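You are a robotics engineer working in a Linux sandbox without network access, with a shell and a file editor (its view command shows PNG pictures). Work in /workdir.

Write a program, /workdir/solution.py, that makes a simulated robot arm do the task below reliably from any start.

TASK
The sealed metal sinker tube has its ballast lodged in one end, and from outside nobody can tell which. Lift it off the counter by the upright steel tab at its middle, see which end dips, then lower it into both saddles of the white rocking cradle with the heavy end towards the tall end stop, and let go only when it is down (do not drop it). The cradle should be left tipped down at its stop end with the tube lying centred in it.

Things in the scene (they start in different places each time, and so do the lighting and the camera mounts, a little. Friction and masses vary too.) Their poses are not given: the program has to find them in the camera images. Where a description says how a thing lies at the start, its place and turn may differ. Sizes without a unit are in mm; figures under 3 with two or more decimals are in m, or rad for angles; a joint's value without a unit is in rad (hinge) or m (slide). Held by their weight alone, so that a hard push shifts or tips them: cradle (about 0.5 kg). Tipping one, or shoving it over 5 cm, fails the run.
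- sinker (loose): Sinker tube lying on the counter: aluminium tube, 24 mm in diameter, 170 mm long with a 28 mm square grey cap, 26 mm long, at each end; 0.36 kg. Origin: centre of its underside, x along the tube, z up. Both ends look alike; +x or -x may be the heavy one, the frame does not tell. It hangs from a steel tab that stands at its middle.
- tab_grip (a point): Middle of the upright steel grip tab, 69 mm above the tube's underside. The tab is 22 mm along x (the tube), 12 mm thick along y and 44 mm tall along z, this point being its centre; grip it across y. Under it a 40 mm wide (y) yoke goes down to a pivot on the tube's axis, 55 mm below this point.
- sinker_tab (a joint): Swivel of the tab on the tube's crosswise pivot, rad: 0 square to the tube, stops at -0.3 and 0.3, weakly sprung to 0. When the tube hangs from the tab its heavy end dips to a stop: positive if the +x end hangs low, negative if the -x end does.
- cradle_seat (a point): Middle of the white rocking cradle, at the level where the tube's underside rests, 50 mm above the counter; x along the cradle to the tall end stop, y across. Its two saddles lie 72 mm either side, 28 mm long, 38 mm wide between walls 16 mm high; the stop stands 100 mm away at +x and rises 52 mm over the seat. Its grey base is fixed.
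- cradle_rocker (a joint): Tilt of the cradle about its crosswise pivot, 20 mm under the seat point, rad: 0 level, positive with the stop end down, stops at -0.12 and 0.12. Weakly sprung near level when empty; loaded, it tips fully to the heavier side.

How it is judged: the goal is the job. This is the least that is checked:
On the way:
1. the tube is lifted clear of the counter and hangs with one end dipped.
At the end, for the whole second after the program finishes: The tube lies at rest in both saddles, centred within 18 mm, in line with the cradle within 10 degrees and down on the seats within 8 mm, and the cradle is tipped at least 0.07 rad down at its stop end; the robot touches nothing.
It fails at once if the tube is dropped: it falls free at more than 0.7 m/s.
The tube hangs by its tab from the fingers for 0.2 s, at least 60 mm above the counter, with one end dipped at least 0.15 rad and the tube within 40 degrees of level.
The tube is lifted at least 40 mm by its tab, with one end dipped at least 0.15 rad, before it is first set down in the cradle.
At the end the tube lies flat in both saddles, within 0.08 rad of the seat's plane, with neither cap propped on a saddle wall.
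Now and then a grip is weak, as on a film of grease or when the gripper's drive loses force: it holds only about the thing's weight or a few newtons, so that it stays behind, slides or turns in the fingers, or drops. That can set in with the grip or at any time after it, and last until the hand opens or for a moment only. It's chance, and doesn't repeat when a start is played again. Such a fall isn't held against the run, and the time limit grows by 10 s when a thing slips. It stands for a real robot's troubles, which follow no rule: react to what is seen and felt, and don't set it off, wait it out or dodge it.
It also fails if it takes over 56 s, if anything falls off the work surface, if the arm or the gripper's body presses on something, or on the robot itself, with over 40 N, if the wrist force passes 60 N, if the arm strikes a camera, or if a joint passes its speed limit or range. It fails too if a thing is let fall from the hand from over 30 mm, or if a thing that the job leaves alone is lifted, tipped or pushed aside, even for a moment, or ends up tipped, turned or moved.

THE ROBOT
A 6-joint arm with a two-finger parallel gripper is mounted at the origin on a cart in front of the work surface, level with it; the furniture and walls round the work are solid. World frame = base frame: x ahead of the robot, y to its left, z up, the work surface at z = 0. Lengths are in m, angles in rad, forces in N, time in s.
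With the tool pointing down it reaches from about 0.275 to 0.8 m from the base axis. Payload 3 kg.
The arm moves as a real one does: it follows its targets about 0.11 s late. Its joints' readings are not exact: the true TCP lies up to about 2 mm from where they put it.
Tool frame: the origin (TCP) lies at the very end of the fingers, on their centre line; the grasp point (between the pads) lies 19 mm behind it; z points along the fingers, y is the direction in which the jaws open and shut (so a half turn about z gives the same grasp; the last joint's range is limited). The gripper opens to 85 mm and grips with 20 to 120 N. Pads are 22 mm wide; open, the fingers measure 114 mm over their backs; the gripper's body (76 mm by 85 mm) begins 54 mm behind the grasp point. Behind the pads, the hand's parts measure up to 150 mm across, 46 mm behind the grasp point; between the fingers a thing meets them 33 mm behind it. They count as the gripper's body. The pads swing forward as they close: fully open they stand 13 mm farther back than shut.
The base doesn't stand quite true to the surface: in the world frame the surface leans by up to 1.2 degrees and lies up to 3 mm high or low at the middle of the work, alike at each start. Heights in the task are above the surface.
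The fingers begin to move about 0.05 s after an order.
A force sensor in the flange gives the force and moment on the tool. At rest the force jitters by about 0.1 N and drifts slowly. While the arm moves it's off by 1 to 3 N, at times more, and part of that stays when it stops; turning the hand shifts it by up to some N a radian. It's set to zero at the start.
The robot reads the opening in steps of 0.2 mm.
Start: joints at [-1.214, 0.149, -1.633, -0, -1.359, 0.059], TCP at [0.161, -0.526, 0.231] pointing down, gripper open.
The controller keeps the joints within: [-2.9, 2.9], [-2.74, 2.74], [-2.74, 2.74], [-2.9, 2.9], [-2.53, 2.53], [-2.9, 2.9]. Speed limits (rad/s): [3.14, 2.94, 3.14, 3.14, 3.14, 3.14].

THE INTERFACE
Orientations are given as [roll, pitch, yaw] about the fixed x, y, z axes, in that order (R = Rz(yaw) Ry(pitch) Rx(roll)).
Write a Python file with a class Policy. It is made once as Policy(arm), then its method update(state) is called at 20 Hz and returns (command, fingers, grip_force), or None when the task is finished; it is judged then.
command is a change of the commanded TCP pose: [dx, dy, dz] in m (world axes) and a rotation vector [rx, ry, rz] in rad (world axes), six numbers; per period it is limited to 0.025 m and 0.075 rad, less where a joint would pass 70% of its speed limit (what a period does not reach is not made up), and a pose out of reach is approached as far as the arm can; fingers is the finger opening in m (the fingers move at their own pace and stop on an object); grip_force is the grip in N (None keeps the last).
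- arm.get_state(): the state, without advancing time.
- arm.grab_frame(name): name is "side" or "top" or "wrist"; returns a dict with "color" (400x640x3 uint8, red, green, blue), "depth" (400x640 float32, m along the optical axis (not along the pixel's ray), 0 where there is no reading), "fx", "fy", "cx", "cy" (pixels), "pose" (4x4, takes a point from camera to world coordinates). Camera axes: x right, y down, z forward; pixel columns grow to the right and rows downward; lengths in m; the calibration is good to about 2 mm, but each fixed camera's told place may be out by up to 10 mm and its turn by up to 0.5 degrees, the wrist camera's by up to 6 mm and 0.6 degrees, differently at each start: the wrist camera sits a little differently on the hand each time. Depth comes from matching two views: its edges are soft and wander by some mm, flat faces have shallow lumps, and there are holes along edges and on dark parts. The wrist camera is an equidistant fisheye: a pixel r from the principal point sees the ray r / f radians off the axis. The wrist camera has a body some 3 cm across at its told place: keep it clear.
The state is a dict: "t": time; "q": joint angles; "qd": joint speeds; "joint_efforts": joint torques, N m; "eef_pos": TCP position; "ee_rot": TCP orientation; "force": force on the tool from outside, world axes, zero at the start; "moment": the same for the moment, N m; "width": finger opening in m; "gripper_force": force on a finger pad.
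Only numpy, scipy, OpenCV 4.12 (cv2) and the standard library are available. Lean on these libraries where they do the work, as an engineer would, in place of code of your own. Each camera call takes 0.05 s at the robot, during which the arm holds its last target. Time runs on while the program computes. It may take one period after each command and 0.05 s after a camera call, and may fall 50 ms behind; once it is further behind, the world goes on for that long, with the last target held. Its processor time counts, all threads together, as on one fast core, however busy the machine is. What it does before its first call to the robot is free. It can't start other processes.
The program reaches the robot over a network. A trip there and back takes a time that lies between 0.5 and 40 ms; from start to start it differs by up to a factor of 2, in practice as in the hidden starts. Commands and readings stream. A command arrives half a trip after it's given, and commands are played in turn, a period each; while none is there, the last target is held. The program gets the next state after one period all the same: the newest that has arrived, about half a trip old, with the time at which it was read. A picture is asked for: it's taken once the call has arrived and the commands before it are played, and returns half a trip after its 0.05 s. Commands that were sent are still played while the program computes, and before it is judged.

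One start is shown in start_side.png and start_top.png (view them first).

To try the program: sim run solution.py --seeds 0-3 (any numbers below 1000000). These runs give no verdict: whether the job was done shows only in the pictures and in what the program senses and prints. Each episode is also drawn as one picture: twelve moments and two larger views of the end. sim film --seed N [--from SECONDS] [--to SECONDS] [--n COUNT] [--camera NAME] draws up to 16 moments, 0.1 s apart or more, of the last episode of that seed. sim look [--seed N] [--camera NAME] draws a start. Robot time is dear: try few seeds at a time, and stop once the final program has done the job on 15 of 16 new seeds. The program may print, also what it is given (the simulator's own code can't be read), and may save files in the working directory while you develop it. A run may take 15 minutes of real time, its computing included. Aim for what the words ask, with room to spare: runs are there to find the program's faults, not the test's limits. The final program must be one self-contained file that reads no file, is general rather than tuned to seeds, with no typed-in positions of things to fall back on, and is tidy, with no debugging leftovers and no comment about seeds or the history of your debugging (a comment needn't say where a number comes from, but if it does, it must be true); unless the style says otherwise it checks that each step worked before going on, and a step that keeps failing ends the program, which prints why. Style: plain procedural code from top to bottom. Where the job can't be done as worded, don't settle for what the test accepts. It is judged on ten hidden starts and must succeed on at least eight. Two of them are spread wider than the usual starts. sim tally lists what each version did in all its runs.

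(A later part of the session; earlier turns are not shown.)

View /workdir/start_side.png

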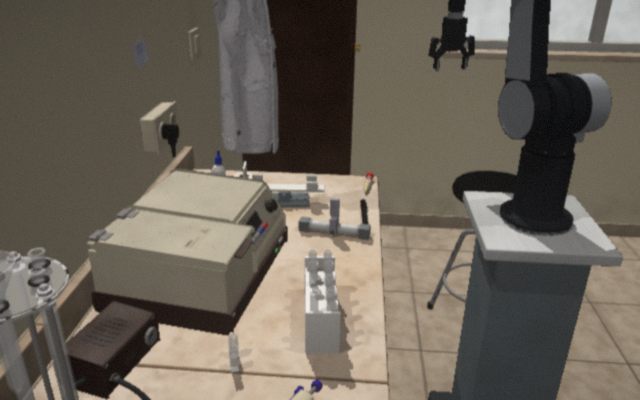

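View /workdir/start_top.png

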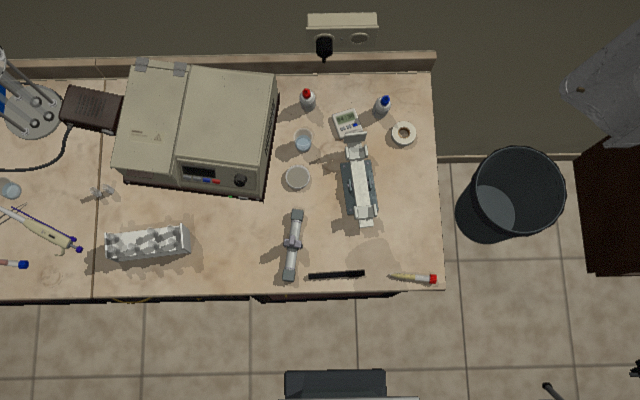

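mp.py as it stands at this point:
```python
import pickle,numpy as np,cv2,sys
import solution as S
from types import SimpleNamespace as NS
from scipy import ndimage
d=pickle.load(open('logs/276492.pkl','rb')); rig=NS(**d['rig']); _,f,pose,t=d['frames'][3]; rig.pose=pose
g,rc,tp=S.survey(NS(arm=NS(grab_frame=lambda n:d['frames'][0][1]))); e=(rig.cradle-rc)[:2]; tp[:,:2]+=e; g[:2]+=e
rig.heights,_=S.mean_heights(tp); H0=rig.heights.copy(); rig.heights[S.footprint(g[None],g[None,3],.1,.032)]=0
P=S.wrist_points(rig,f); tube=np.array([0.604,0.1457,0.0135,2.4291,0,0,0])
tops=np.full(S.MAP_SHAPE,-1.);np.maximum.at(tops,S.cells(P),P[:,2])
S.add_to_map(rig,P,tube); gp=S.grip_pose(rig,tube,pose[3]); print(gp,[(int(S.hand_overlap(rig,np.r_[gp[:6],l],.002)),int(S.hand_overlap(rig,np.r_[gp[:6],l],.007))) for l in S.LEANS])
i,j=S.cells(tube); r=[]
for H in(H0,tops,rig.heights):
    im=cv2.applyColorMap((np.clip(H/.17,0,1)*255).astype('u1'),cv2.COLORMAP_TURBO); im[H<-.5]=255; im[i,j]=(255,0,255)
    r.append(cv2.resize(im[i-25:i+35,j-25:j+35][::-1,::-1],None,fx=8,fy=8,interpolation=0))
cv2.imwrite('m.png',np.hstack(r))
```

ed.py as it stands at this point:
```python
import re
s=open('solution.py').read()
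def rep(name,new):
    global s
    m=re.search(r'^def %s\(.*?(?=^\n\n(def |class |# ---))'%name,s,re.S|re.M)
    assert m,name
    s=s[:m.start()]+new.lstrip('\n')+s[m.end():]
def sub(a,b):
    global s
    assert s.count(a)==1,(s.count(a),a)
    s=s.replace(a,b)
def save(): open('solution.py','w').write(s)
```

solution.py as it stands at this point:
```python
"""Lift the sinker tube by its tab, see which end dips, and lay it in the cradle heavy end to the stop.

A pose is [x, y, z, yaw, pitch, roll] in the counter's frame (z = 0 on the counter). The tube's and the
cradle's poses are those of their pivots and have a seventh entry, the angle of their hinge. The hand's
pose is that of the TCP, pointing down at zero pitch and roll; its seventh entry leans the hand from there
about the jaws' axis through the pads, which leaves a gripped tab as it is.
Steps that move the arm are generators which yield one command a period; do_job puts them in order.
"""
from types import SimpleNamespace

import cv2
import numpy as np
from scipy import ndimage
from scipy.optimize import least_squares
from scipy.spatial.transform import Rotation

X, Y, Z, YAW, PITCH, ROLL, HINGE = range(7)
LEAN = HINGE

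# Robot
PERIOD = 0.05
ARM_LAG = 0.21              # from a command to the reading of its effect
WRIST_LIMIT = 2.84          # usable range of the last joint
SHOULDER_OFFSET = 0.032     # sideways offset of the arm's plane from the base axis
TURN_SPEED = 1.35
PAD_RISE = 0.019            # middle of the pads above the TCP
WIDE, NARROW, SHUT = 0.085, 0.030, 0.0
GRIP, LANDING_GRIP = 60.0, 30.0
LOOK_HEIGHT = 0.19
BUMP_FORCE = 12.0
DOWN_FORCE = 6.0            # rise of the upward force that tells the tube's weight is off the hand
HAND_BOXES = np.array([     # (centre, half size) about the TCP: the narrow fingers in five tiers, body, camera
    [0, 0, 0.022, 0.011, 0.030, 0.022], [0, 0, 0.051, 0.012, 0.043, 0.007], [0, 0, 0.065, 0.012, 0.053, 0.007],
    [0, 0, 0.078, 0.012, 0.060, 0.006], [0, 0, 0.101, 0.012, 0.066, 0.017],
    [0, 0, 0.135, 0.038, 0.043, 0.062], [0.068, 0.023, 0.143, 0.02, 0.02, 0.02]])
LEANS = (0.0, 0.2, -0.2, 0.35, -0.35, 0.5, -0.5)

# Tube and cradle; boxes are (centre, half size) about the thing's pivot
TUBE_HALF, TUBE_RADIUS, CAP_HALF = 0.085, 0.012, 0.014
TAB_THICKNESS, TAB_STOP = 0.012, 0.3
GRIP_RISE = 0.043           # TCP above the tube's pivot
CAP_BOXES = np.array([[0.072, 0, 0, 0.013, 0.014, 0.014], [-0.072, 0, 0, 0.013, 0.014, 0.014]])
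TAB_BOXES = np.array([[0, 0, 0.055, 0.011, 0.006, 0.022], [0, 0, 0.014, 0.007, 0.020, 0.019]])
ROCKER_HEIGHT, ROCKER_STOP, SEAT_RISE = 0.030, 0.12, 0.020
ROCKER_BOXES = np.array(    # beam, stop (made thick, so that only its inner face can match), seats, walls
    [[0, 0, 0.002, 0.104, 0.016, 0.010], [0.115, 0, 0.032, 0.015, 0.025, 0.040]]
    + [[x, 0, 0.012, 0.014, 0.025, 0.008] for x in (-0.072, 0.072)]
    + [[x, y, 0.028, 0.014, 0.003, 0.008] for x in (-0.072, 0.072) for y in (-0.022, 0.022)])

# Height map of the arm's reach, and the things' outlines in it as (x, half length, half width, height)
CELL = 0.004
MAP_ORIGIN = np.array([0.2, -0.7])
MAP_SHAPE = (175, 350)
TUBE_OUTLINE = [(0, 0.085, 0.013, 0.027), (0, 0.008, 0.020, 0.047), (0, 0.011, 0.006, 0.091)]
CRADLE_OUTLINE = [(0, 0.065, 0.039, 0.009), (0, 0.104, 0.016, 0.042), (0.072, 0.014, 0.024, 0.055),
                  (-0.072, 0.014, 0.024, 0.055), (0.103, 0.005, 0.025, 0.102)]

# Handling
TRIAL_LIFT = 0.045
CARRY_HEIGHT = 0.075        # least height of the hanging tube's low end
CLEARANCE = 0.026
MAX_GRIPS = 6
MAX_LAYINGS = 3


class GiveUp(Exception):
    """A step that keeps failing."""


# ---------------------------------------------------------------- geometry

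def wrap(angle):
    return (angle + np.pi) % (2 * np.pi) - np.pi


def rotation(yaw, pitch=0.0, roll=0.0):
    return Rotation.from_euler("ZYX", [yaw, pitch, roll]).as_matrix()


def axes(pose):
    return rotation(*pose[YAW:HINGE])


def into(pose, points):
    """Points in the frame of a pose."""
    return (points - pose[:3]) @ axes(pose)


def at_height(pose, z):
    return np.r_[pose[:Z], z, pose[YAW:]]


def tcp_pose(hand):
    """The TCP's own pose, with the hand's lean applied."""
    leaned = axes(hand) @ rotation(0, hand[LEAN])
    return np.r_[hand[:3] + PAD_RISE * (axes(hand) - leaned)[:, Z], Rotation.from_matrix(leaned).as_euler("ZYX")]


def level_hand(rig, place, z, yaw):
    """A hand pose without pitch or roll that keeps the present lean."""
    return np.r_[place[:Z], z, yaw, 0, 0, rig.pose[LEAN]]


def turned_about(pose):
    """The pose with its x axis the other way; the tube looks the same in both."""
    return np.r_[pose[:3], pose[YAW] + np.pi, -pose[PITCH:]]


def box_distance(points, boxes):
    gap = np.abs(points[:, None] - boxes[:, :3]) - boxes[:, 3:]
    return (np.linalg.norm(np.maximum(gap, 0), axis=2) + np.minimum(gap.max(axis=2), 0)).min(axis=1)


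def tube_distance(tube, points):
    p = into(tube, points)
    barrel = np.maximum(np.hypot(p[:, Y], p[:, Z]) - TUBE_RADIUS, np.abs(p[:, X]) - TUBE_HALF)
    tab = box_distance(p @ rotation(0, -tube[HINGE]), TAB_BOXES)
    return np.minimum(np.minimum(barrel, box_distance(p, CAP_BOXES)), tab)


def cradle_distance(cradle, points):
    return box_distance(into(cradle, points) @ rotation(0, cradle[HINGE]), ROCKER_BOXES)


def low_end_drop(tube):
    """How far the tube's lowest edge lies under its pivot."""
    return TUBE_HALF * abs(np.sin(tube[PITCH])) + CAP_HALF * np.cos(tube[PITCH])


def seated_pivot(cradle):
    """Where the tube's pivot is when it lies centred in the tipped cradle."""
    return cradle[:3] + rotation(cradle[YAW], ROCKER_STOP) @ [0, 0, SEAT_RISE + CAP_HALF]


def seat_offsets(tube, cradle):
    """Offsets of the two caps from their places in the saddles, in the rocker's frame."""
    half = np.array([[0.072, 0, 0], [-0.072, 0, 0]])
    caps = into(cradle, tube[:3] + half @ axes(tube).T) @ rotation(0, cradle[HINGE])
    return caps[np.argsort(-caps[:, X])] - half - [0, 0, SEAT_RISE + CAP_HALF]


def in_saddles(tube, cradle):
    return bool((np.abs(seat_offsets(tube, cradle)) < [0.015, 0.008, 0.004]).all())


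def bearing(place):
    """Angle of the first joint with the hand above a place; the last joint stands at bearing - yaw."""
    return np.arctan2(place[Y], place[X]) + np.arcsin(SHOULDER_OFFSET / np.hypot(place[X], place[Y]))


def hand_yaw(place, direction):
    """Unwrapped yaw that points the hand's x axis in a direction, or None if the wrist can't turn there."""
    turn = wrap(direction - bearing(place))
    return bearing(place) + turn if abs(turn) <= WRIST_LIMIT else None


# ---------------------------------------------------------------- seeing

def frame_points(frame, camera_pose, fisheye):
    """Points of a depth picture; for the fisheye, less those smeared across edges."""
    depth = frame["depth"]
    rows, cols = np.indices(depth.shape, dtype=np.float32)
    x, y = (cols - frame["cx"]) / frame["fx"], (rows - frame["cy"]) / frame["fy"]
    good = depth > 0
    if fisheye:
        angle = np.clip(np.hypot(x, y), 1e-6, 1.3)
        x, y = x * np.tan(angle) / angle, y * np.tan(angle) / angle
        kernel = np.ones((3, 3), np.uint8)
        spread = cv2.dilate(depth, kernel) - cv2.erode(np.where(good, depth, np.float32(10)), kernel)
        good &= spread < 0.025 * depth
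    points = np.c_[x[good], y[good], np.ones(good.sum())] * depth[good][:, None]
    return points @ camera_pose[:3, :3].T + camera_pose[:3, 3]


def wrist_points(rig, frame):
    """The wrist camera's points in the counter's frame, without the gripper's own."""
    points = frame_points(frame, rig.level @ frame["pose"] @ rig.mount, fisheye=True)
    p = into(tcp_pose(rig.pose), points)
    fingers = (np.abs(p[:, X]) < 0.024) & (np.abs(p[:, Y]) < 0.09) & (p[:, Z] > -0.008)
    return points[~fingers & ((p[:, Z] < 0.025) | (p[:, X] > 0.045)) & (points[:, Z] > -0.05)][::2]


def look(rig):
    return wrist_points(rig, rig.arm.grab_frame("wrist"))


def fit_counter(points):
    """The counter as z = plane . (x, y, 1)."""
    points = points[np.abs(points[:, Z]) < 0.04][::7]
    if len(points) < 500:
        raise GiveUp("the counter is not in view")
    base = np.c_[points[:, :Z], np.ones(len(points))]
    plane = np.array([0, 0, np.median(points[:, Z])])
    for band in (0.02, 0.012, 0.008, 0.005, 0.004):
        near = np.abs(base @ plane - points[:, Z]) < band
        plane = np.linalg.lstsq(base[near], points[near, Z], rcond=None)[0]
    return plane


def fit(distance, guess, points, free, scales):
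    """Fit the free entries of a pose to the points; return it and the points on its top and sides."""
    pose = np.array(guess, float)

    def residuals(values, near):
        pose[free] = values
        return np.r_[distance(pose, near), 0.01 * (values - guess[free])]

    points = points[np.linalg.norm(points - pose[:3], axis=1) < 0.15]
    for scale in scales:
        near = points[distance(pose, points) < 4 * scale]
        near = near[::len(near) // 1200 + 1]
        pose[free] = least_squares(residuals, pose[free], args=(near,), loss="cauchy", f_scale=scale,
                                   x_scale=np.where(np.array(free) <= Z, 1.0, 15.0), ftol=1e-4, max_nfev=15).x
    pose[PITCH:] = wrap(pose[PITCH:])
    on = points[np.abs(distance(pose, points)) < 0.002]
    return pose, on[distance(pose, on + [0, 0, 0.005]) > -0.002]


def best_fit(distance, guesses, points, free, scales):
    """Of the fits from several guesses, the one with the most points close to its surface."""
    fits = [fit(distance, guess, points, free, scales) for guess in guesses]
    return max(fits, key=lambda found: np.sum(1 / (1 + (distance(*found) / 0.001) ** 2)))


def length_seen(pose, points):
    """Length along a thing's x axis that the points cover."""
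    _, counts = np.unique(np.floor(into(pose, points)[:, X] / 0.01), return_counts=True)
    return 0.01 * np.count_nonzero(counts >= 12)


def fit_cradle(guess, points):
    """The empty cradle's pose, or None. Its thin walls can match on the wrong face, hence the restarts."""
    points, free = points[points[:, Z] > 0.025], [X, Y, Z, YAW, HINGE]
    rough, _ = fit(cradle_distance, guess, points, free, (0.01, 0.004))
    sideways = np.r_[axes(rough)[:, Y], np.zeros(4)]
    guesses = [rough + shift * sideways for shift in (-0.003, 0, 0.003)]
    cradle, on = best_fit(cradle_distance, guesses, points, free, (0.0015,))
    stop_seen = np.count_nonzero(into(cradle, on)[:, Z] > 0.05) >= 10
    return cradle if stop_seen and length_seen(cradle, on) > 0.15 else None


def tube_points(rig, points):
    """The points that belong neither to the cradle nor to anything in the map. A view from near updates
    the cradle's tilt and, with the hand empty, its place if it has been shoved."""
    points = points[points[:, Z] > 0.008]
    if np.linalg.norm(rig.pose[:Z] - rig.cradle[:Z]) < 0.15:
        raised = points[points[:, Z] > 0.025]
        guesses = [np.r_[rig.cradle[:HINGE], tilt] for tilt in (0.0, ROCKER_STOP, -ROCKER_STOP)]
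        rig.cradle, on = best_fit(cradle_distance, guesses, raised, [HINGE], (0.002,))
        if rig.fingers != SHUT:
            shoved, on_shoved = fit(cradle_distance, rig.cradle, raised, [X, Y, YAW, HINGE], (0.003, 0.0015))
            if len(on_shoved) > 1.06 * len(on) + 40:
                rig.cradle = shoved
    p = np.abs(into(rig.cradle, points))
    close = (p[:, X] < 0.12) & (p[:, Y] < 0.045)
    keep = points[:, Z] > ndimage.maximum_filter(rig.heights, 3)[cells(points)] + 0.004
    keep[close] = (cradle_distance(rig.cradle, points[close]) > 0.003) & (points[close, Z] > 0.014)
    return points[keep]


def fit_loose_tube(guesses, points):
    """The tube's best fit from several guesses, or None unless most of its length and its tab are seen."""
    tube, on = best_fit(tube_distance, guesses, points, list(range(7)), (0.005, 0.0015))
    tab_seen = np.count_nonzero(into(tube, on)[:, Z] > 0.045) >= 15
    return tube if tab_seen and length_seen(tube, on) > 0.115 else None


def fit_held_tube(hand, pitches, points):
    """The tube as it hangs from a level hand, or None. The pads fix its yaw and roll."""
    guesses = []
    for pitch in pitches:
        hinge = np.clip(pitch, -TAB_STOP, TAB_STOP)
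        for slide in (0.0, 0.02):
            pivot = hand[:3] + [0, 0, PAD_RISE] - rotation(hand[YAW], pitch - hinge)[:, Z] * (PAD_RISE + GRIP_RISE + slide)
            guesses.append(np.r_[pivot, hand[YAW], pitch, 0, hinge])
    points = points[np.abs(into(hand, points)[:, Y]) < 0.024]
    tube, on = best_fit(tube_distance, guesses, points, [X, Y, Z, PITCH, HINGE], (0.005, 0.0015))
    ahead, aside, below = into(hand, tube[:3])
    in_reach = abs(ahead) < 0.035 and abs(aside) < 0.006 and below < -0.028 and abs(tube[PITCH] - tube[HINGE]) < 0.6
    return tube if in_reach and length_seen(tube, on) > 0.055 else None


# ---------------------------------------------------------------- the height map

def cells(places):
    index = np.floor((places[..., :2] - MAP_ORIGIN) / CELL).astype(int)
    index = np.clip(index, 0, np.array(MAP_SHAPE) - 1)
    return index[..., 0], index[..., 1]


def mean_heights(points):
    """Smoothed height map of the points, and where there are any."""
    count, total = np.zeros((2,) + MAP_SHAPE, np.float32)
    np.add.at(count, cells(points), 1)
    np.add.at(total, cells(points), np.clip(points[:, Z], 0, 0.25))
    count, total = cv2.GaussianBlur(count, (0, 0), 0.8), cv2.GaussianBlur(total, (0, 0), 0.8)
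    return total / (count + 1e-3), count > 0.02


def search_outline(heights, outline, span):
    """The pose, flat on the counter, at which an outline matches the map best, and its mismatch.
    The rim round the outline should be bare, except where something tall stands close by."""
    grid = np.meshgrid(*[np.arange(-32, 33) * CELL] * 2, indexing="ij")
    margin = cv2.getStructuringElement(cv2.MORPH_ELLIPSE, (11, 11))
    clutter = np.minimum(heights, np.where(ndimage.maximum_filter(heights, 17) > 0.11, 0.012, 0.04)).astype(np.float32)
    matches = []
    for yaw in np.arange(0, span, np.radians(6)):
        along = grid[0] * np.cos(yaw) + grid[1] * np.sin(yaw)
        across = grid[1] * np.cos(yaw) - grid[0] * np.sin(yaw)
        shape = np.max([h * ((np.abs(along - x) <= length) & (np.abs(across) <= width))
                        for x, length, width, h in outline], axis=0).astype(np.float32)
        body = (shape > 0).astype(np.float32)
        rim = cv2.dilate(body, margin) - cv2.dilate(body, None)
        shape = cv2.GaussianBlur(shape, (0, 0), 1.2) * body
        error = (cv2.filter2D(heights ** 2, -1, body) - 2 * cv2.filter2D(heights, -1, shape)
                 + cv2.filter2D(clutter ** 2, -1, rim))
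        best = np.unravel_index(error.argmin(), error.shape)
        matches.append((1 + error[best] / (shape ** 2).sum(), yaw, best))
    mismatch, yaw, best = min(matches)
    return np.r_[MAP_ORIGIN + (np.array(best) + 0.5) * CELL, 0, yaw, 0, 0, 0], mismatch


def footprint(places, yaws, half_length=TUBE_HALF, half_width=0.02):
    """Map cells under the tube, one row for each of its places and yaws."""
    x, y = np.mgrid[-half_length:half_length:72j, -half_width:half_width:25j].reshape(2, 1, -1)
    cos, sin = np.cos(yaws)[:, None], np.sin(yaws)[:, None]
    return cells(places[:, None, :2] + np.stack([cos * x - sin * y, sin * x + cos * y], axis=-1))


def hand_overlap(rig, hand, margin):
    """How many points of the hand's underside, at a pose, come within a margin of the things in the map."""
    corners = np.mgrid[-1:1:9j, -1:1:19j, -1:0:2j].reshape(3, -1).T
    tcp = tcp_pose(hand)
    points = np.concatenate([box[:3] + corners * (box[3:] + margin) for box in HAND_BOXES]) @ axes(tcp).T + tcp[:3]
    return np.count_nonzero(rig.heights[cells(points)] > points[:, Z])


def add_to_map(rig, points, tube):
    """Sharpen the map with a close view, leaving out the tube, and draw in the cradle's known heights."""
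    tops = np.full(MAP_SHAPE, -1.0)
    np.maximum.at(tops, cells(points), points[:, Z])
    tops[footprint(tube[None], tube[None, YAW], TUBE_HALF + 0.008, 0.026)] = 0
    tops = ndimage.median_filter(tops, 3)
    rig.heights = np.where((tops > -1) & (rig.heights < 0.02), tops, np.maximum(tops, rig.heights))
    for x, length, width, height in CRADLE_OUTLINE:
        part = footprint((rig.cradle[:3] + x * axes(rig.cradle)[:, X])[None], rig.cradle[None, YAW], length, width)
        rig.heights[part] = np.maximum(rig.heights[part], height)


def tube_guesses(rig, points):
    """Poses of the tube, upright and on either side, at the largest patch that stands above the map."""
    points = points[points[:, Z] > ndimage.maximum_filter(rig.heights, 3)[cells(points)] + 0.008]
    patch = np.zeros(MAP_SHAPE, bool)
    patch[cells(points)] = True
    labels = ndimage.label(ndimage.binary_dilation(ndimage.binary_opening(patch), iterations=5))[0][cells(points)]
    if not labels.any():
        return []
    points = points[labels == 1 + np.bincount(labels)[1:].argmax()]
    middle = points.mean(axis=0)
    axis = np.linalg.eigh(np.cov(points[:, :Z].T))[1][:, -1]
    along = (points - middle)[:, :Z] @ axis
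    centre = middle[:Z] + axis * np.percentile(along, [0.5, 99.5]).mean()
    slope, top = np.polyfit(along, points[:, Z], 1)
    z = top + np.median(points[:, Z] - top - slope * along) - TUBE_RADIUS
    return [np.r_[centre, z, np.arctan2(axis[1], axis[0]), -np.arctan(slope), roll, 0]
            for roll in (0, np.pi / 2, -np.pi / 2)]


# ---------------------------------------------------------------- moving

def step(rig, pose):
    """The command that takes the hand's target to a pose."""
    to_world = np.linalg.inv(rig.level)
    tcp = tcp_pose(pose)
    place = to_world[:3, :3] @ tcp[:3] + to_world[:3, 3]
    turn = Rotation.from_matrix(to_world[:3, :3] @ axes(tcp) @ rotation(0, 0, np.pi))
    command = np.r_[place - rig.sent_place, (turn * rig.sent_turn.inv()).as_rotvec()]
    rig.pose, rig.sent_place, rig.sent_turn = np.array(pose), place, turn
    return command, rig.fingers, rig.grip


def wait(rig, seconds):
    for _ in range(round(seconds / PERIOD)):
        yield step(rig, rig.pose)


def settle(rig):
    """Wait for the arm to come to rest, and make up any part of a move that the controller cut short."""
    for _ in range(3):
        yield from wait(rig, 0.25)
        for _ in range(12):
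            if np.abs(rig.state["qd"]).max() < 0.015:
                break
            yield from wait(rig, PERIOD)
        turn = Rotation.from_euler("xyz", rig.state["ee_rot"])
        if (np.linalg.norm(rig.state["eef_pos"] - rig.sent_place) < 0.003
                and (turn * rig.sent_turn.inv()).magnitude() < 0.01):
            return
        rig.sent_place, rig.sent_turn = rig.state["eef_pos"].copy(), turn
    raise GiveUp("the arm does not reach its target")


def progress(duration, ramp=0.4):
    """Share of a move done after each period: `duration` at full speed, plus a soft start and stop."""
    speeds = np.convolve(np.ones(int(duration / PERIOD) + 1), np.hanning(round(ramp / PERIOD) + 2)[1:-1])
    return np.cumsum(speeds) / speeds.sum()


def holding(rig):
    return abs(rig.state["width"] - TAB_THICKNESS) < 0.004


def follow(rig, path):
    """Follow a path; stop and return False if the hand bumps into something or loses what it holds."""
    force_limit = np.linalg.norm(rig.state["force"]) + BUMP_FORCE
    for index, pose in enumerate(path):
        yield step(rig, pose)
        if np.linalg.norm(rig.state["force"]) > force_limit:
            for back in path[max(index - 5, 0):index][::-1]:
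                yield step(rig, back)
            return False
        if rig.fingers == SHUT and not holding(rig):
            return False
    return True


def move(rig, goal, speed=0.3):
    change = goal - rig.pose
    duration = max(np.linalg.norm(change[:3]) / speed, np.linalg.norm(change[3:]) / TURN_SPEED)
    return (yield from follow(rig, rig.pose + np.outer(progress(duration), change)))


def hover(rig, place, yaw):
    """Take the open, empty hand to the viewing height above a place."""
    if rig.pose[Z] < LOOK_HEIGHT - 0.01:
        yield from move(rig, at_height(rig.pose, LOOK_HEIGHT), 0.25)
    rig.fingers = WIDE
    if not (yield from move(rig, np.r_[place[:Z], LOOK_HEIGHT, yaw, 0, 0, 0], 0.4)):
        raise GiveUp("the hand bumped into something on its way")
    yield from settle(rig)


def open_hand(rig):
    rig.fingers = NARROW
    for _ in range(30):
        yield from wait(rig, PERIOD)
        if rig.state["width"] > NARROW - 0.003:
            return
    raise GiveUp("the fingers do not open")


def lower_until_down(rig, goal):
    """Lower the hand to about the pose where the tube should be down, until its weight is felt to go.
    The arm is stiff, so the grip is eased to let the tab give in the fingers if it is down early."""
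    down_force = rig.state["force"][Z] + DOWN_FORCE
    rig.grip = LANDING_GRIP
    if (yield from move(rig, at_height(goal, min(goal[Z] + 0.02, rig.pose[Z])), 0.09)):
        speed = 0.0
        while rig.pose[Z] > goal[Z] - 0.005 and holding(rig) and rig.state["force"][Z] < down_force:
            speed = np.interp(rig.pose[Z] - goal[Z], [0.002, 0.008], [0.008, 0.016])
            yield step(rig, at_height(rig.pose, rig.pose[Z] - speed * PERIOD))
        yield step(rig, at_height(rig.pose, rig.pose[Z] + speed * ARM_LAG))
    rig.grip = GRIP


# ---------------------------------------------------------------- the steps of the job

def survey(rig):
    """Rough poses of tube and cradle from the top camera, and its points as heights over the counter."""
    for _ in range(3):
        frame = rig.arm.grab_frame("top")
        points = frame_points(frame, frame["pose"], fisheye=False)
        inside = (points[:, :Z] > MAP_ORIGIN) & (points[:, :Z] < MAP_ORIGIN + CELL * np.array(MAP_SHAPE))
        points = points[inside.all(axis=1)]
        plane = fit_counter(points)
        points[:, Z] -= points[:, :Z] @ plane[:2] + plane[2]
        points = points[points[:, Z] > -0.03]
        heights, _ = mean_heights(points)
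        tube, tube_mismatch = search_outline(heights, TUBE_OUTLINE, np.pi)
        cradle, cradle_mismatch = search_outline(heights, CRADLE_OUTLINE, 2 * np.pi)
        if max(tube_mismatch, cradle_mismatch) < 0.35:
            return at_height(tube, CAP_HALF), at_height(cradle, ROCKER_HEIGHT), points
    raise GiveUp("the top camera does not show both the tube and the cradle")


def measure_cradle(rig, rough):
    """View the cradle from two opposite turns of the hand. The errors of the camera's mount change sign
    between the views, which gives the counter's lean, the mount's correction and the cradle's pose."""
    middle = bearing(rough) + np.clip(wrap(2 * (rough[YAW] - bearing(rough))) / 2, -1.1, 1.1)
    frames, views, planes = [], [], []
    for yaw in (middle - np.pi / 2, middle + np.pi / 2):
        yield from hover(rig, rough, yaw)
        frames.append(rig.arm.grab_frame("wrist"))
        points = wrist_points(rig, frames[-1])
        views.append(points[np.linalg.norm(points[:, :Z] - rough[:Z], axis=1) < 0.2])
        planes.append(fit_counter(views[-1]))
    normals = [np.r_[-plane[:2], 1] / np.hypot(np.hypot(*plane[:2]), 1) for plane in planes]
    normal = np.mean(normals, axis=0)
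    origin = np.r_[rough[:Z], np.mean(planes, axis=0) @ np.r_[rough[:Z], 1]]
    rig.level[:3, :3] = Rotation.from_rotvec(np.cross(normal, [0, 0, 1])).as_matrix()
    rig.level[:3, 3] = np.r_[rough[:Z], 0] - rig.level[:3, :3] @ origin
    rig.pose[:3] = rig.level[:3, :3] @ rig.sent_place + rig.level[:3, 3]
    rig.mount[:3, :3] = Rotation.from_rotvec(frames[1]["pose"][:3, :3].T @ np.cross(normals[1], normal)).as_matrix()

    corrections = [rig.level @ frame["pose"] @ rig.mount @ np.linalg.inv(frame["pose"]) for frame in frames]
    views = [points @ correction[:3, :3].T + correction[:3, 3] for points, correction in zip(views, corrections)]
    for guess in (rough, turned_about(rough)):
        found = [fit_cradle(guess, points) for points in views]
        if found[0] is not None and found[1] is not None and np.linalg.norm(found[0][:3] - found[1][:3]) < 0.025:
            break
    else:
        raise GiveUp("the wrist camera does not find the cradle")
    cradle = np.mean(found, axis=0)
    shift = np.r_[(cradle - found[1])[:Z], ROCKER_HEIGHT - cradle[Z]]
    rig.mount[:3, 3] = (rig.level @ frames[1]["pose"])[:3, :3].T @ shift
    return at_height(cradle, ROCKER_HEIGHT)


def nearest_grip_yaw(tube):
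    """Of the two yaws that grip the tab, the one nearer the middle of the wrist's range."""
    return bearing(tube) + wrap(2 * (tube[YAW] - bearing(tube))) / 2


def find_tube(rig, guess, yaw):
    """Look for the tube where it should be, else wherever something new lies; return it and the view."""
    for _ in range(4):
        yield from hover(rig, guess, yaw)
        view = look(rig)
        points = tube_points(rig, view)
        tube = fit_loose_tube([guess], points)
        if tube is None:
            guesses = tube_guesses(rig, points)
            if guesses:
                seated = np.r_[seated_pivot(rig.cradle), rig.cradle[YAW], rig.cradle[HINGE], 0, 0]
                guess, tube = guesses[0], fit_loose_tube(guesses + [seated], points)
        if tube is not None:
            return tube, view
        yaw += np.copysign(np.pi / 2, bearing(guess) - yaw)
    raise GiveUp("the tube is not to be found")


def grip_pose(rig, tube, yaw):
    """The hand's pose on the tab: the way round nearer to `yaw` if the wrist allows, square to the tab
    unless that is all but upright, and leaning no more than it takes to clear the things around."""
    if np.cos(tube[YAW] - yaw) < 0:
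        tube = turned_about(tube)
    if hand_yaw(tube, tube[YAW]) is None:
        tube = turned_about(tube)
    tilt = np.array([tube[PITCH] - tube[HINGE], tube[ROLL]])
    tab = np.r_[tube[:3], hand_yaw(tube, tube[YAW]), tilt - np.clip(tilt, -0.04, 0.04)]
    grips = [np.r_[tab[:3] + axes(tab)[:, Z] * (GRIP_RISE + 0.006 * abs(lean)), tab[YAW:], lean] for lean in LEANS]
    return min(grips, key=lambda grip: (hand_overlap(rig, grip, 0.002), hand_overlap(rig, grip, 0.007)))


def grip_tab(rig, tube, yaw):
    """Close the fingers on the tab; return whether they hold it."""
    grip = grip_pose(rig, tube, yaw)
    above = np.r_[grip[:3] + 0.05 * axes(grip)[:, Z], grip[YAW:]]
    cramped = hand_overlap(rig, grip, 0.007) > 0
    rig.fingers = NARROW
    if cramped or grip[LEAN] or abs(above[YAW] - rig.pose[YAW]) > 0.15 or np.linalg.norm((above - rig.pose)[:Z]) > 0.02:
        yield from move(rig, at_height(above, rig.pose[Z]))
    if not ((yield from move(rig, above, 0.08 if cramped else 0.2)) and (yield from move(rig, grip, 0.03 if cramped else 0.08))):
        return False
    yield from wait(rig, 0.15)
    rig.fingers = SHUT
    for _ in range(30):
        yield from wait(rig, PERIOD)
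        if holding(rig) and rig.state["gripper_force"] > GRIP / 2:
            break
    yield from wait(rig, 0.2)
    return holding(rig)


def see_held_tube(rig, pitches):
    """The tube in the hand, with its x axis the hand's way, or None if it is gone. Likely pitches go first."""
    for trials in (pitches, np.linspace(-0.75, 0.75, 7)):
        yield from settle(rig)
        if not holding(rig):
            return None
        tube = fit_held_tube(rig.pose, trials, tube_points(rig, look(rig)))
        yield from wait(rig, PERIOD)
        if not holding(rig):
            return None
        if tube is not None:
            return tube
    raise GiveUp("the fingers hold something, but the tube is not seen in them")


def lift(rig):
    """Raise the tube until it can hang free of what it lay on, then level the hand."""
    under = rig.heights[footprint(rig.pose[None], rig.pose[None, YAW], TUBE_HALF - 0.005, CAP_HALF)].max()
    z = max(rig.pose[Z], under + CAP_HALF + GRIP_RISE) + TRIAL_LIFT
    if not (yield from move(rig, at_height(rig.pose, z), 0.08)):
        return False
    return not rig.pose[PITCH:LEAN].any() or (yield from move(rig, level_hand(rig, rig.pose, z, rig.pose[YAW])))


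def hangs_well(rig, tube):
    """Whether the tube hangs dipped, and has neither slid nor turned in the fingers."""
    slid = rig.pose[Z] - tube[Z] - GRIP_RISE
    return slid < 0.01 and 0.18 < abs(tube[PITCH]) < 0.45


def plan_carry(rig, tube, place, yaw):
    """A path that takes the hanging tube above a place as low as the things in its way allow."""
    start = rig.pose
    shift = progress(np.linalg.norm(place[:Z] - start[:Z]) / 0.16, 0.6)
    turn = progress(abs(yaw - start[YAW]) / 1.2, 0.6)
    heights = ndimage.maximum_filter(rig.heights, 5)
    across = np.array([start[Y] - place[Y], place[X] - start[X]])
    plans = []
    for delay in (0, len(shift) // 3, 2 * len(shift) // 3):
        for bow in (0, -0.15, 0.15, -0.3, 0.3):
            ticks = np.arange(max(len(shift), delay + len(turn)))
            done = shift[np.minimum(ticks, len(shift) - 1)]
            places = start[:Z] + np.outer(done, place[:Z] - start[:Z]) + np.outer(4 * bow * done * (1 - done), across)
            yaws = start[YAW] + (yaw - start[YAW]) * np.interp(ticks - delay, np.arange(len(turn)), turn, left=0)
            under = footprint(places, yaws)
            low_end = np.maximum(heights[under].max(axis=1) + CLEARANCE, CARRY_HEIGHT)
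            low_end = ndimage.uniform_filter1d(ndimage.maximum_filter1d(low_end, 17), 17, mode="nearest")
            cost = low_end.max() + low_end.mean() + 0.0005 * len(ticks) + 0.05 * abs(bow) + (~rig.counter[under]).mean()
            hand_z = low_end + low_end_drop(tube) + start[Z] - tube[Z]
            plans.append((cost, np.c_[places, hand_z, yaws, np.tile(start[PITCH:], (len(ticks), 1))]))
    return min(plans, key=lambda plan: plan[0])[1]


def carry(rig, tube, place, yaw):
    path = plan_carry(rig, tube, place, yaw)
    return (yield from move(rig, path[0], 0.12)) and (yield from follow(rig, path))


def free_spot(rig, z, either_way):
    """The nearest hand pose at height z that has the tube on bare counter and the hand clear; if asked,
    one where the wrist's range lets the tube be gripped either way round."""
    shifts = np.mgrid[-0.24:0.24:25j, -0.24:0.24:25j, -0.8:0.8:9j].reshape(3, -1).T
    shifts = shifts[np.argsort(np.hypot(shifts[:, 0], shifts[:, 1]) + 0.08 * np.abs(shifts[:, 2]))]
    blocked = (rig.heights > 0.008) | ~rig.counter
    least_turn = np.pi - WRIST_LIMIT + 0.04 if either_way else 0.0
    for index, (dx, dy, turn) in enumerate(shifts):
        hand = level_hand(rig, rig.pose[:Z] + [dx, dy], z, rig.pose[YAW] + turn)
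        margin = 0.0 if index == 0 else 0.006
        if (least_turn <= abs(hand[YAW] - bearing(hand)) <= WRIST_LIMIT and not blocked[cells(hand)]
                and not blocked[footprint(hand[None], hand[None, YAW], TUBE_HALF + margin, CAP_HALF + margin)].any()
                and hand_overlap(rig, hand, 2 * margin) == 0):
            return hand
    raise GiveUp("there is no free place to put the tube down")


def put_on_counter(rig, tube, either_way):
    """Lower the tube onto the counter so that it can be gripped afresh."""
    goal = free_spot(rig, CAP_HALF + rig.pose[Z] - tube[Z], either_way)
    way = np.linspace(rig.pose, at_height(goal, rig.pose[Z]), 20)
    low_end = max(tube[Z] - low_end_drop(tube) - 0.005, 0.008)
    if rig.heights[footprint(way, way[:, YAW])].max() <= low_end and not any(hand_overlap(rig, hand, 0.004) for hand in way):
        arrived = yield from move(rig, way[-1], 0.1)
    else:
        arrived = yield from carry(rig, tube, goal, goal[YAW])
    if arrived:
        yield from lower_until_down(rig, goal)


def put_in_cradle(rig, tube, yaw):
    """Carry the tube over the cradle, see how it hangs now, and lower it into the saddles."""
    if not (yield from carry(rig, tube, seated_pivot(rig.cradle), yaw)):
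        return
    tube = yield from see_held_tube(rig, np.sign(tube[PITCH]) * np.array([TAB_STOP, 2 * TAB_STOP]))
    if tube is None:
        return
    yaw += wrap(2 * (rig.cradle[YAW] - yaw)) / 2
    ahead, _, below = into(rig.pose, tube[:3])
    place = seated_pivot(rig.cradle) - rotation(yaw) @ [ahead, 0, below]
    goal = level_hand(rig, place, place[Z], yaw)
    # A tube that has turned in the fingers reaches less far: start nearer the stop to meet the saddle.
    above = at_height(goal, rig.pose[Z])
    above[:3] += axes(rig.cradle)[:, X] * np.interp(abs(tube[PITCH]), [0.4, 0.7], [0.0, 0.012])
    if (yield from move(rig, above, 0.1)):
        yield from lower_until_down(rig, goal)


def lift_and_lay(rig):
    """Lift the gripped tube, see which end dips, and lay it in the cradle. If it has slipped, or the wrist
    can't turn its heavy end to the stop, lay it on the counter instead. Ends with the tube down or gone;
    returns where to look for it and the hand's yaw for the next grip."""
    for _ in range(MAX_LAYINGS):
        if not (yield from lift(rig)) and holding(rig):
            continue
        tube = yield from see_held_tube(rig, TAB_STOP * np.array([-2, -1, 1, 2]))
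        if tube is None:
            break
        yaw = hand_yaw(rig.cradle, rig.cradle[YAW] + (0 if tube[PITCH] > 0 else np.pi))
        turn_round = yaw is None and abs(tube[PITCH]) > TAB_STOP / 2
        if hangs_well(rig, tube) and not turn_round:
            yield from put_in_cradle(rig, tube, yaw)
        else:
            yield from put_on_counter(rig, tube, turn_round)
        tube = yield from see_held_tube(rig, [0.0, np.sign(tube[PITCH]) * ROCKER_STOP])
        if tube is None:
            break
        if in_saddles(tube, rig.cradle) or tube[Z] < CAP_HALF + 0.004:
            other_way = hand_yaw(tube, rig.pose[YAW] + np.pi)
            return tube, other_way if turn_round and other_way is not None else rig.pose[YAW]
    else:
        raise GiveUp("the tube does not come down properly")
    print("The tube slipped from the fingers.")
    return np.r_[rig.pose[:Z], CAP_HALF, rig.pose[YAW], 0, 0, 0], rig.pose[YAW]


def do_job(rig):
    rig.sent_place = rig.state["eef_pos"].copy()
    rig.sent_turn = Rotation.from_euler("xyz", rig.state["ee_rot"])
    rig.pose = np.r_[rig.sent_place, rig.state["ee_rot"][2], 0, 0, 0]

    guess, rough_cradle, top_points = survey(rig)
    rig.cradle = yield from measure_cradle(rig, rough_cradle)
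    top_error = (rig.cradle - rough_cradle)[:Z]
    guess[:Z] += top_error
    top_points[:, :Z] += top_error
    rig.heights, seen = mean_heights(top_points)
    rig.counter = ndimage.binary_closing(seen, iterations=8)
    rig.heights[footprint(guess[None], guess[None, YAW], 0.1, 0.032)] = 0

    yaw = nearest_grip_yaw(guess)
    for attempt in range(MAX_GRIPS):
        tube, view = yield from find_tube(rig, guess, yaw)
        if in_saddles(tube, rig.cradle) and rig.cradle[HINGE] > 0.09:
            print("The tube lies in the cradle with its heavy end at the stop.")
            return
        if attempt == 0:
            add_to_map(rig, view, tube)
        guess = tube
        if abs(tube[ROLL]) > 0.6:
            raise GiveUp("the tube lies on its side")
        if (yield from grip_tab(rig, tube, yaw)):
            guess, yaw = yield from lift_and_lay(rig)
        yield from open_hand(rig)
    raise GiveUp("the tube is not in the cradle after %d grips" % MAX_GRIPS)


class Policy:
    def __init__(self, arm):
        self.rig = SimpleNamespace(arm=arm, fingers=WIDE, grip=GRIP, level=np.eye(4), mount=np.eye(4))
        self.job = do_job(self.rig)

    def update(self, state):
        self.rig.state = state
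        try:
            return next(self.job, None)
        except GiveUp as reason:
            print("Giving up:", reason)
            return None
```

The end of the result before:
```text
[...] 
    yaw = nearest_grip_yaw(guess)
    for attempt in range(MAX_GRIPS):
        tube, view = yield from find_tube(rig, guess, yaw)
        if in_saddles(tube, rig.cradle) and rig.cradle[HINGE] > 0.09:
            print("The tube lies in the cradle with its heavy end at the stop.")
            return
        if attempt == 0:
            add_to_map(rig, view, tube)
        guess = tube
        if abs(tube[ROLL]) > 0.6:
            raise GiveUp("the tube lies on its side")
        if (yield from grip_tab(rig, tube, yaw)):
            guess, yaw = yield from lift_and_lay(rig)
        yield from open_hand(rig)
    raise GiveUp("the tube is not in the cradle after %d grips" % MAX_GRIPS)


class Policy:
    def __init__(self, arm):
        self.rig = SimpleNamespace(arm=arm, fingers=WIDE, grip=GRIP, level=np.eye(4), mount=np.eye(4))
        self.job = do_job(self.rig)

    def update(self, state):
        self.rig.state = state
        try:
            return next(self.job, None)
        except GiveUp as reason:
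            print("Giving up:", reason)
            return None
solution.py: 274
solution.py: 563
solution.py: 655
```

```bash
cd /workdir; cat >> mp.py <<'E'
np.set_printoptions(precision=3,suppress=True,linewidth=200)
corners = np.mgrid[-1:1:9j, -1:1:19j, -1:0:2j].reshape(3, -1).T
for l in S.LEANS:
    tcp=S.tcp_pose(np.r_[gp[:6],l]); out=[]
    for m in (-.006,-.003,0,.003):
        o=[]
        for b in S.HAND_BOXES:
            p=(b[:3]+corners*(b[3:]+[m,m,0]))@S.axes(tcp).T+tcp[:3]; o.append(int((rig.heights[S.cells(p)]>p[:,2]).sum()))
        out.append(o)
    print(l,out)
E
python3 mp.py
```

```text
[ 0.604       0.1457      0.0595     -0.71249265  0.          0.
 -0.5       ] [(57, 88), (53, 88), (39, 83), (38, 74), (21, 74), (18, 54), (15, 63)]
0.0 [[0, 0, 0, 12, 9, 0, 0], [0, 0, 5, 19, 13, 0, 0], [0, 0, 12, 24, 13, 0, 0], [0, 1, 18, 24, 13, 0, 0]]
0.2 [[0, 0, 0, 7, 9, 0, 0], [0, 0, 2, 14, 13, 0, 0], [0, 0, 9, 21, 14, 0, 0], [0, 1, 12, 27, 18, 0, 0]]
-0.2 [[0, 0, 0, 0, 0, 0, 0], [0, 0, 5, 5, 2, 0, 0], [0, 0, 11, 10, 3, 0, 0], [0, 2, 15, 15, 5, 0, 0]]
0.35 [[0, 0, 0, 0, 2, 0, 0], [0, 0, 1, 3, 7, 0, 0], [0, 0, 5, 10, 10, 0, 0], [0, 1, 8, 18, 15, 0, 0]]
-0.35 [[0, 0, 0, 0, 0, 0, 0], [0, 0, 4, 0, 0, 0, 0], [0, 0, 8, 1, 0, 0, 0], [0, 4, 12, 5, 0, 0, 0]]
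0.5 [[0, 0, 0, 0, 0, 0, 0], [0, 0, 0, 0, 2, 0, 0], [0, 0, 1, 3, 4, 0, 0], [0, 0, 5, 10, 9, 0, 0]]
-0.5 [[0, 0, 0, 0, 0, 0, 0], [0, 0, 1, 0, 0, 0, 0], [0, 0, 4, 0, 0, 0, 0], [0, 7, 8, 0, 0, 0, 0]]
```

```bash
cd /workdir; python3 - <<'E'
import ed
from ed import rep,sub
sub("box[:3] + corners * (box[3:] + margin) for box in HAND_BOXES]) @ axes(tcp).T + tcp[:3]","box[:3] + corners * (box[3:] + [margin, margin, 0]) for box in HAND_BOXES])\n    points = points @ axes(tcp).T + tcp[:3]")
sub("points of the hand's underside, at a pose, come within a margin of the things in the map.","sample points of the hand, at a pose and widened by a margin, lie within things in the map.")
sub('''    grips = [np.r_[tab[:3] + axes(tab)[:, Z] * (GRIP_RISE + 0.006 * abs(lean)), tab[YAW:], lean] for lean in LEANS]
    return min(grips, key=lambda grip: (hand_overlap(rig, grip, 0.002), hand_overlap(rig, grip, 0.007)))''',
'''    grips = [np.r_[tab[:3] + axes(tab)[:, Z] * (GRIP_RISE + 0.006 * abs(lean)), tab[YAW:], lean]
             for lean in LEANS if lean not in rig.bumped_leans]
    return min(grips, key=lambda grip: [hand_overlap(rig, grip, margin) for margin in (-0.002, 0.003, 0.008)])''')
sub('''    cramped = hand_overlap(rig, grip, 0.007) > 0
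    rig.fingers = NARROW
    if cramped or grip[LEAN] or abs(above[YAW] - rig.pose[YAW]) > 0.15 or np.linalg.norm((above - rig.pose)[:Z]) > 0.02:
        yield from move(rig, at_height(above, rig.pose[Z]))
    if not ((yield from move(rig, above, 0.08 if cramped else 0.2)) and (yield from move(rig, grip, 0.03 if cramped else 0.08))):
        return False
''','''    cramped = hand_overlap(rig, grip, 0.008) > 0 or bool(rig.bumped_leans)
    fast, slow = (0.08, 0.03) if cramped else (0.2, 0.08)
    rig.fingers = NARROW
    if cramped or np.abs(above - rig.pose)[YAW:].max() > 0.15 or np.linalg.norm((above - rig.pose)[:Z]) > 0.02:
        yield from move(rig, at_height(above, rig.pose[Z]))
    if not ((yield from move(rig, above, fast)) and (yield from move(rig, grip, slow))):
        print("The hand bumped into something on its way to the tab.")
        rig.bumped_leans.append(grip[LEAN])
        return False
    rig.bumped_leans.clear()
''')
sub("level=np.eye(4), mount=np.eye(4))","bumped_leans=[],\n                                   level=np.eye(4), mount=np.eye(4))")
sub('''            pivot = hand[:3] + [0, 0, PAD_RISE] - rotation(hand[YAW], pitch - hinge)[:, Z] * (PAD_RISE + GRIP_RISE + slide)
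''','''            tab_axis = rotation(hand[YAW], pitch - hinge)[:, Z]
            pivot = hand[:3] + [0, 0, PAD_RISE] - tab_axis * (PAD_RISE + GRIP_RISE + slide)
''')
sub('''    if rig.heights[footprint(way, way[:, YAW])].max() <= low_end and not any(hand_overlap(rig, hand, 0.004) for hand in way):
''','''    tube_clear = rig.heights[footprint(way, way[:, YAW])].max() <= low_end
    if tube_clear and not any(hand_overlap(rig, hand, 0.004) for hand in way):
''')
sub('''            cost = low_end.max() + low_end.mean() + 0.0005 * len(ticks) + 0.05 * abs(bow) + (~rig.counter[under]).mean()
''','''            off_counter = np.mean(~rig.counter[under])
            past_limit = max(np.abs(yaws - bearing(places.T)).max() - WRIST_LIMIT, 0)
            cost = low_end.max() + low_end.mean() + 0.0005 * len(ticks) + 0.05 * abs(bow) + off_counter + 5 * past_limit
''')
sub('''    raise GiveUp("the fingers hold something, but the tube is not seen in them")''','''    if rig.state["gripper_force"] < 0.5:
        return None
    raise GiveUp("the fingers hold something, but the tube is not seen in them")''')
sub("60.0, 30.0","60.0, 22.0")
sub("    points = points[points[:, Z] > ndimage.maximum_filter(rig.heights, 3)[cells(points)] + 0.008]\n","    points = points[points[:, Z] > ndimage.maximum_filter(rig.heights, 3)[cells(points)] + 0.008]\n")
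ed.save()
E
awk 'length>120{print FILENAME": "FNR}' solution.py; cat solution.py dbg_tail.py > dbg.py
(cat dbg.py; echo "LEANS=(0.5,)") > t1.py; (cat dbg.py; echo "LEANS=(-0.5,)") > t2.py
(cat dbg.py; cat <<'E'
_l=lower_until_down; _n=[0]
def lower_until_down(rig,goal):
    _n[0]+=1
    return (yield from _l(rig,at_height(goal,goal[2]-(0.032 if _n[0]==1 else 0))))
E
) > t3.py
(sim run t1.py --seeds 113; sim run t2.py --seeds 8; sim run t3.py --seeds 2; sim run dbg.py --seeds 104) | grep -v -e open_hand -e "printed" -e measure_cr| cut -c1-190
```

```text
seed 113: ran (33.3 s, 3.26 s of it while the program computed)
  peaks (forces smoothed over 0.04 s; joint_speed as a share of its limit): {'wrist_N': 5.24, 'joint_speed': 0.56}
     8.52 find_tube -> (array([ 0.5483,  0.096 ,  0.0131,  3.0902, -0.0032,  0.0331, -0.0033]), 'arr(76263, 3)') | hand [ 0.5487  0.0945  0.19   -0.1047] w 0.0850 g 0 F [-2.9  0.2  1.2]
    11.75 grip_tab -> True | hand [ 0.5483  0.096   0.0591 -0.0514] w 0.0110 g 61 F [-1.9  0.6  5. ]
    13.64 see_held_tube -> [ 0.5494  0.0953  0.0574 -0.0514  0.316   0.      0.3116] | hand [ 0.5483  0.096   0.1041 -0.0514] w 0.0110 g 60 F [-1.5  0.1 -2.7]
          in hand [  1.2  -0.6 -46.7] dyaw 0.000 M [-0.0621 -0.5162 -0.1169]
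    16.89 carry -> True | hand [ 0.6882 -0.1636  0.2144 -0.5516] w 0.0110 g 60 F [-0.7 -0.1 -2.6]
    17.47 see_held_tube -> [ 0.6883 -0.1658  0.1671 -0.5516  0.3182  0.      0.3127] | hand [ 0.6882 -0.1636  0.2144 -0.5516] w 0.0110 g 60 F [-1.8 -0.  -3. ]
          in hand [  1.3  -1.8 -47.3] dyaw 0.000 M [-0.0464 -0.5193 -0.0927]
    21.07 lower_until_down -> None | hand [ 0.6871 -0.163   0.11   -0.5516] w 0.0110 g 61 F [-0.9  0.3  4. ]
    21.64 see_held_tube -> [ 0.689  -0.1638  0.0635 -0.5516  0.1238  0.      0.1422] | hand [ 0.6871 -0.163   0.11   -0.5516] w 0.0110 g 61 F [-1.8  0.8  5.9]
          in hand [  2.    0.3 -46.5] dyaw 0.000 M [-0.0863  0.3826 -0.0624]
    23.40 see_held_tube -> [ 0.6881 -0.1628  0.111  -0.5516  0.3161  0.      0.3081] | hand [ 0.6871 -0.163   0.1578 -0.5516] w 0.0110 g 60 F [-0.8 -0.1 -3.6]
          in hand [  0.8   0.7 -46.8] dyaw 0.000 M [-0.045  -0.5187 -0.0412]
    24.85 carry -> True | hand [ 0.6882 -0.1636  0.2145 -0.5516] w 0.0110 g 60 F [-0.9 -0.3 -2. ]
    25.54 see_held_tube -> [ 0.6895 -0.1644  0.1681 -0.5516  0.3192  0.      0.3303] | hand [ 0.6882 -0.1636  0.2145 -0.5516] w 0.0110 g 60 F [-1.3 -0.4 -2.5]
          in hand [  1.6   0.  -46.4] dyaw 0.000 M [-0.0936 -0.5162 -0.0543]
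    28.99 lower_until_down -> None | hand [ 0.6868 -0.1628  0.1102 -0.5516] w 0.0110 g 61 F [-1.1 -2.4  4.3]
    29.65 see_held_tube -> [ 0.6868 -0.1633  0.0638 -0.5516  0.1254  0.      0.0741] | hand [ 0.6868 -0.1628  0.1102 -0.5516] w 0.0110 g 61 F [-1.3 -2.3  4.4]
          in hand [  0.2  -0.4 -46.5] dyaw 0.000 M [-0.5407 -0.296   0.0997]
    31.80 find_tube -> (array([ 0.6875, -0.1631,  0.0637, -0.5551,  0.122 ,  0.0096,  0.0513]), 'arr(59711, 3)') | hand [ 0.6868 -0.1633  0.19   -0.5516] w 0.0850 g 0 F [-1.9  0.6  1.3]
          seat offs mm [[-1.0, -0.2, 0.1], [-1.0, 0.3, -0.4]] tilt 0.126
    The tube lies in the cradle with its heavy end at the stop.
    log logs/313858.pkl
seed 113 drawn, picture: /workdir/pics/film_59_113.png
1 run
seed 8: ran (25.92 s, 1.99 s of it while the program computed)
  peaks (forces smoothed over 0.04 s; joint_speed as a share of its limit): {'wrist_N': 5.47, 'joint_speed': 0.69}
     8.17 find_tube -> (array([0.4816, 0.2497, 0.0134, 0.2357, 0.0023, 0.0139, 0.0241]), 'arr(69213, 3)') | hand [0.4734 0.2548 0.19   0.2094] w 0.0850 g 0 F [5.3 0.4 0.4]
    11.46 grip_tab -> True | hand [0.4816 0.2497 0.0594 0.2357] w 0.0110 g 61 F [3.4 0.3 6.2]
    13.17 see_held_tube -> [ 0.4807  0.2483  0.0568  0.2357 -0.3011  0.     -0.7304] | hand [0.4816 0.2497 0.1044 0.2357] w 0.0110 g 60 F [ 5.2  1.  -3.1]
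          in hand [ -1.2  -1.1 -47.5] dyaw 0.000 M [ 0.0063  0.5025 -0.0427]
    16.62 carry -> True | hand [ 0.629  -0.0351  0.2141  2.6625] w 0.0110 g 60 F [ 3.6  8.6 -2.6]
    18.37 see_held_tube -> [ 0.6302 -0.0358  0.167   2.6625 -0.2978  0.     -0.6635] | hand [ 0.629  -0.0351  0.2141  2.6625] w 0.0110 g 60 F [ 3.4  7.3 -3. ]
          in hand [ -1.4   0.  -47.1] dyaw 0.000 M [-0.0395  0.5224  0.0908]
    21.87 lower_until_down -> None | hand [ 0.6278 -0.0345  0.1105  2.6625] w 0.0110 g 61 F [2.6 7.4 6.6]
    22.36 see_held_tube -> [ 0.6287 -0.0347  0.063   2.6625 -0.1229  0.     -0.12  ] | hand [ 0.6278 -0.0345  0.1105  2.6625] w 0.0110 g 61 F [2.7 7.  6.7]
          in hand [ -0.9  -0.2 -47.5] dyaw 0.000 M [-0.0402 -0.091   0.0511]
    24.41 find_tube -> (array([ 0.6283, -0.0345,  0.0637,  2.6597, -0.1224,  0.0156, -0.0343]), 'arr(70052, 3)') | hand [ 0.6287 -0.0347  0.19    2.6625] w 0.0850 g 0 F [ 1.4  7.5 -0.5]
          seat offs mm [[-0.8, 0.0, -0.4], [-0.8, 0.4, 0.1]] tilt 0.118
    The tube lies in the cradle with its heavy end at the stop.
    log logs/277050.pkl
seed 8 drawn, picture: /workdir/pics/film_60_8.png
1 run
seed 2: stopped at 17.81 s: the force at the wrist passed 60 N (17.81 s, 1.88 s of it while the program computed)
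  peaks (forces smoothed over 0.04 s; joint_speed as a share of its limit): {'wrist_N': 62.19, 'joint_speed': 0.42}
     8.02 find_tube -> (array([ 0.5346,  0.1572,  0.0132,  1.6764, -0.0003,  0.0022,  0.0086]), 'arr(69468, 3)') | hand [0.5368 0.1599 0.19   1.6755] w 0.0850 g 0 F [-2.   0.1  0.2]
    10.51 grip_tab -> True | hand [0.5346 0.1572 0.0562 1.6764] w 0.0112 g 62 F [-1.4  0.5  6.9]
    12.26 see_held_tube -> [0.5353 0.1554 0.0585 1.6764 0.3155 0.     0.3066] | hand [0.5346 0.1572 0.102  1.6764] w 0.0112 g 60 F [-1.8  0.4 -4.2]
          in hand [ -1.9  -0.5 -43.5] dyaw 0.000 M [-0.      0.1011  0.0101]
    15.31 carry -> True | hand [ 0.5528 -0.1053  0.2112 -0.2768] w 0.0112 g 60 F [ 0.3  1.4 -3.5]
    15.88 see_held_tube -> [ 0.551  -0.106   0.1687 -0.2768  0.3124  0.      0.2991] | hand [ 0.5528 -0.1053  0.2112 -0.2768] w 0.0112 g 60 F [-0.7  1.5 -3.3]
          in hand [ -1.5  -1.2 -42.6] dyaw 0.000 M [-0.026   0.0974 -0.008 ]
seed 2 drawn, picture: /workdir/pics/film_61_2.png
1 run
seed 104: ran (44.83 s, 2.71 s of it while the program computed)
  peaks (forces smoothed over 0.04 s; joint_speed as a share of its limit): {'wrist_N': 17.87, 'joint_speed': 0.47}
     9.62 find_tube -> (array([ 0.6044,  0.1456,  0.0134,  2.4305, -0.0004,  0.0027, -0.0322]), 'arr(85135, 3)') | hand [ 0.6041  0.1464  0.19   -0.6283] w 0.0850 g 0 F [-0.9  0.5 -0.4]
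    The hand bumped into something on its way to the tab.
    13.87 grip_tab -> False | hand [ 0.6044  0.1456  0.0705 -0.7111] w 0.0299 g 0 F [-8.3 -8.   7.4]
    15.92 find_tube -> (array([ 0.6038,  0.1462,  0.0134,  2.4273, -0.0009, -0.0132, -0.0247]), 'arr(85099, 3)') | hand [ 0.6044  0.1456  0.19   -0.6283] w 0.0850 g 0 F [-0.6  1.   0.7]
    20.82 grip_tab -> True | hand [ 0.6038  0.1462  0.0594 -0.7143] w 0.0110 g 61 F [-0.2  0.   0.9]
    22.57 see_held_tube -> [ 0.6045  0.1462  0.0574 -0.7143 -0.3042  0.     -0.3155] | hand [ 0.6038  0.1462  0.1044 -0.7143] w 0.0110 g 61 F [ 0.3  0.8 -3.5]
          in hand [  0.5   0.5 -47. ] dyaw 0.000 M [-0.0184 -0.7244 -0.0277]
    22.57 free_spot -> [ 0.5838  0.1262  0.061  -0.7143  0.      0.      0.5   ] | hand [ 0.6038  0.1462  0.1044 -0.7143] w 0.0110 g 61 F [ 0.3  0.8 -3.5]
    25.77 lower_until_down -> None | hand [ 0.5838  0.1262  0.0599 -0.7143] w 0.0110 g 62 F [0.8 1.9 7.1]
    26.44 see_held_tube -> [ 0.5847  0.1249  0.0129 -0.7143  0.002   0.     -0.0227] | hand [ 0.5838  0.1262  0.0599 -0.7143] w 0.0110 g 62 F [1.3 1.5 7.1]
          in hand [  1.6  -0.4 -47. ] dyaw 0.000 M [ 0.1064  0.204  -0.1117]
    30.74 find_tube -> (array([ 0.5833,  0.126 ,  0.0135, -0.7157,  0.0021, -0.0208, -0.024 ]), 'arr(74960, 3)') | hand [0.5847 0.1249 0.19   2.4273] w 0.0850 g 0 F [-1.9 -0.5  0.3]
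    33.23 grip_tab -> True | hand [0.5833 0.126  0.0565 2.4259] w 0.0112 g 61 F [-2.2 -0.3  7.3]
    35.04 see_held_tube -> [0.5842 0.1249 0.059  2.4259 0.3133 0.     0.29  ] | hand [0.5833 0.126  0.1023 2.4259] w 0.0110 g 59 F [-2.5  0.2 -4.4]
          in hand [ -1.4   0.2 -43.3] dyaw 0.000 M [ 0.0022  0.0776 -0.0128]
    38.34 carry -> True | hand [ 0.6441 -0.0529  0.2108  0.1722] w 0.0110 g 59 F [-1.   1.7 -4.3]
    39.29 see_held_tube -> [ 0.6419 -0.0529  0.1641  0.1722  0.316   0.      0.2848] | hand [ 0.6441 -0.0529  0.2108  0.1722] w 0.0110 g 59 F [-1.1  1.9 -3.6]
          in hand [ -2.2   0.3 -46.7] dyaw 0.000 M [-0.0081  0.0895 -0.0489]
    42.64 lower_until_down -> None | hand [ 0.6462 -0.0525  0.1109  0.1722] w 0.0110 g 61 F [-1.4  2.3  5.8]
    Giving up: the arm does not reach its target
    log logs/276492.pkl
seed 104 drawn, picture: /workdir/pics/film_62_104.png
1 run
```

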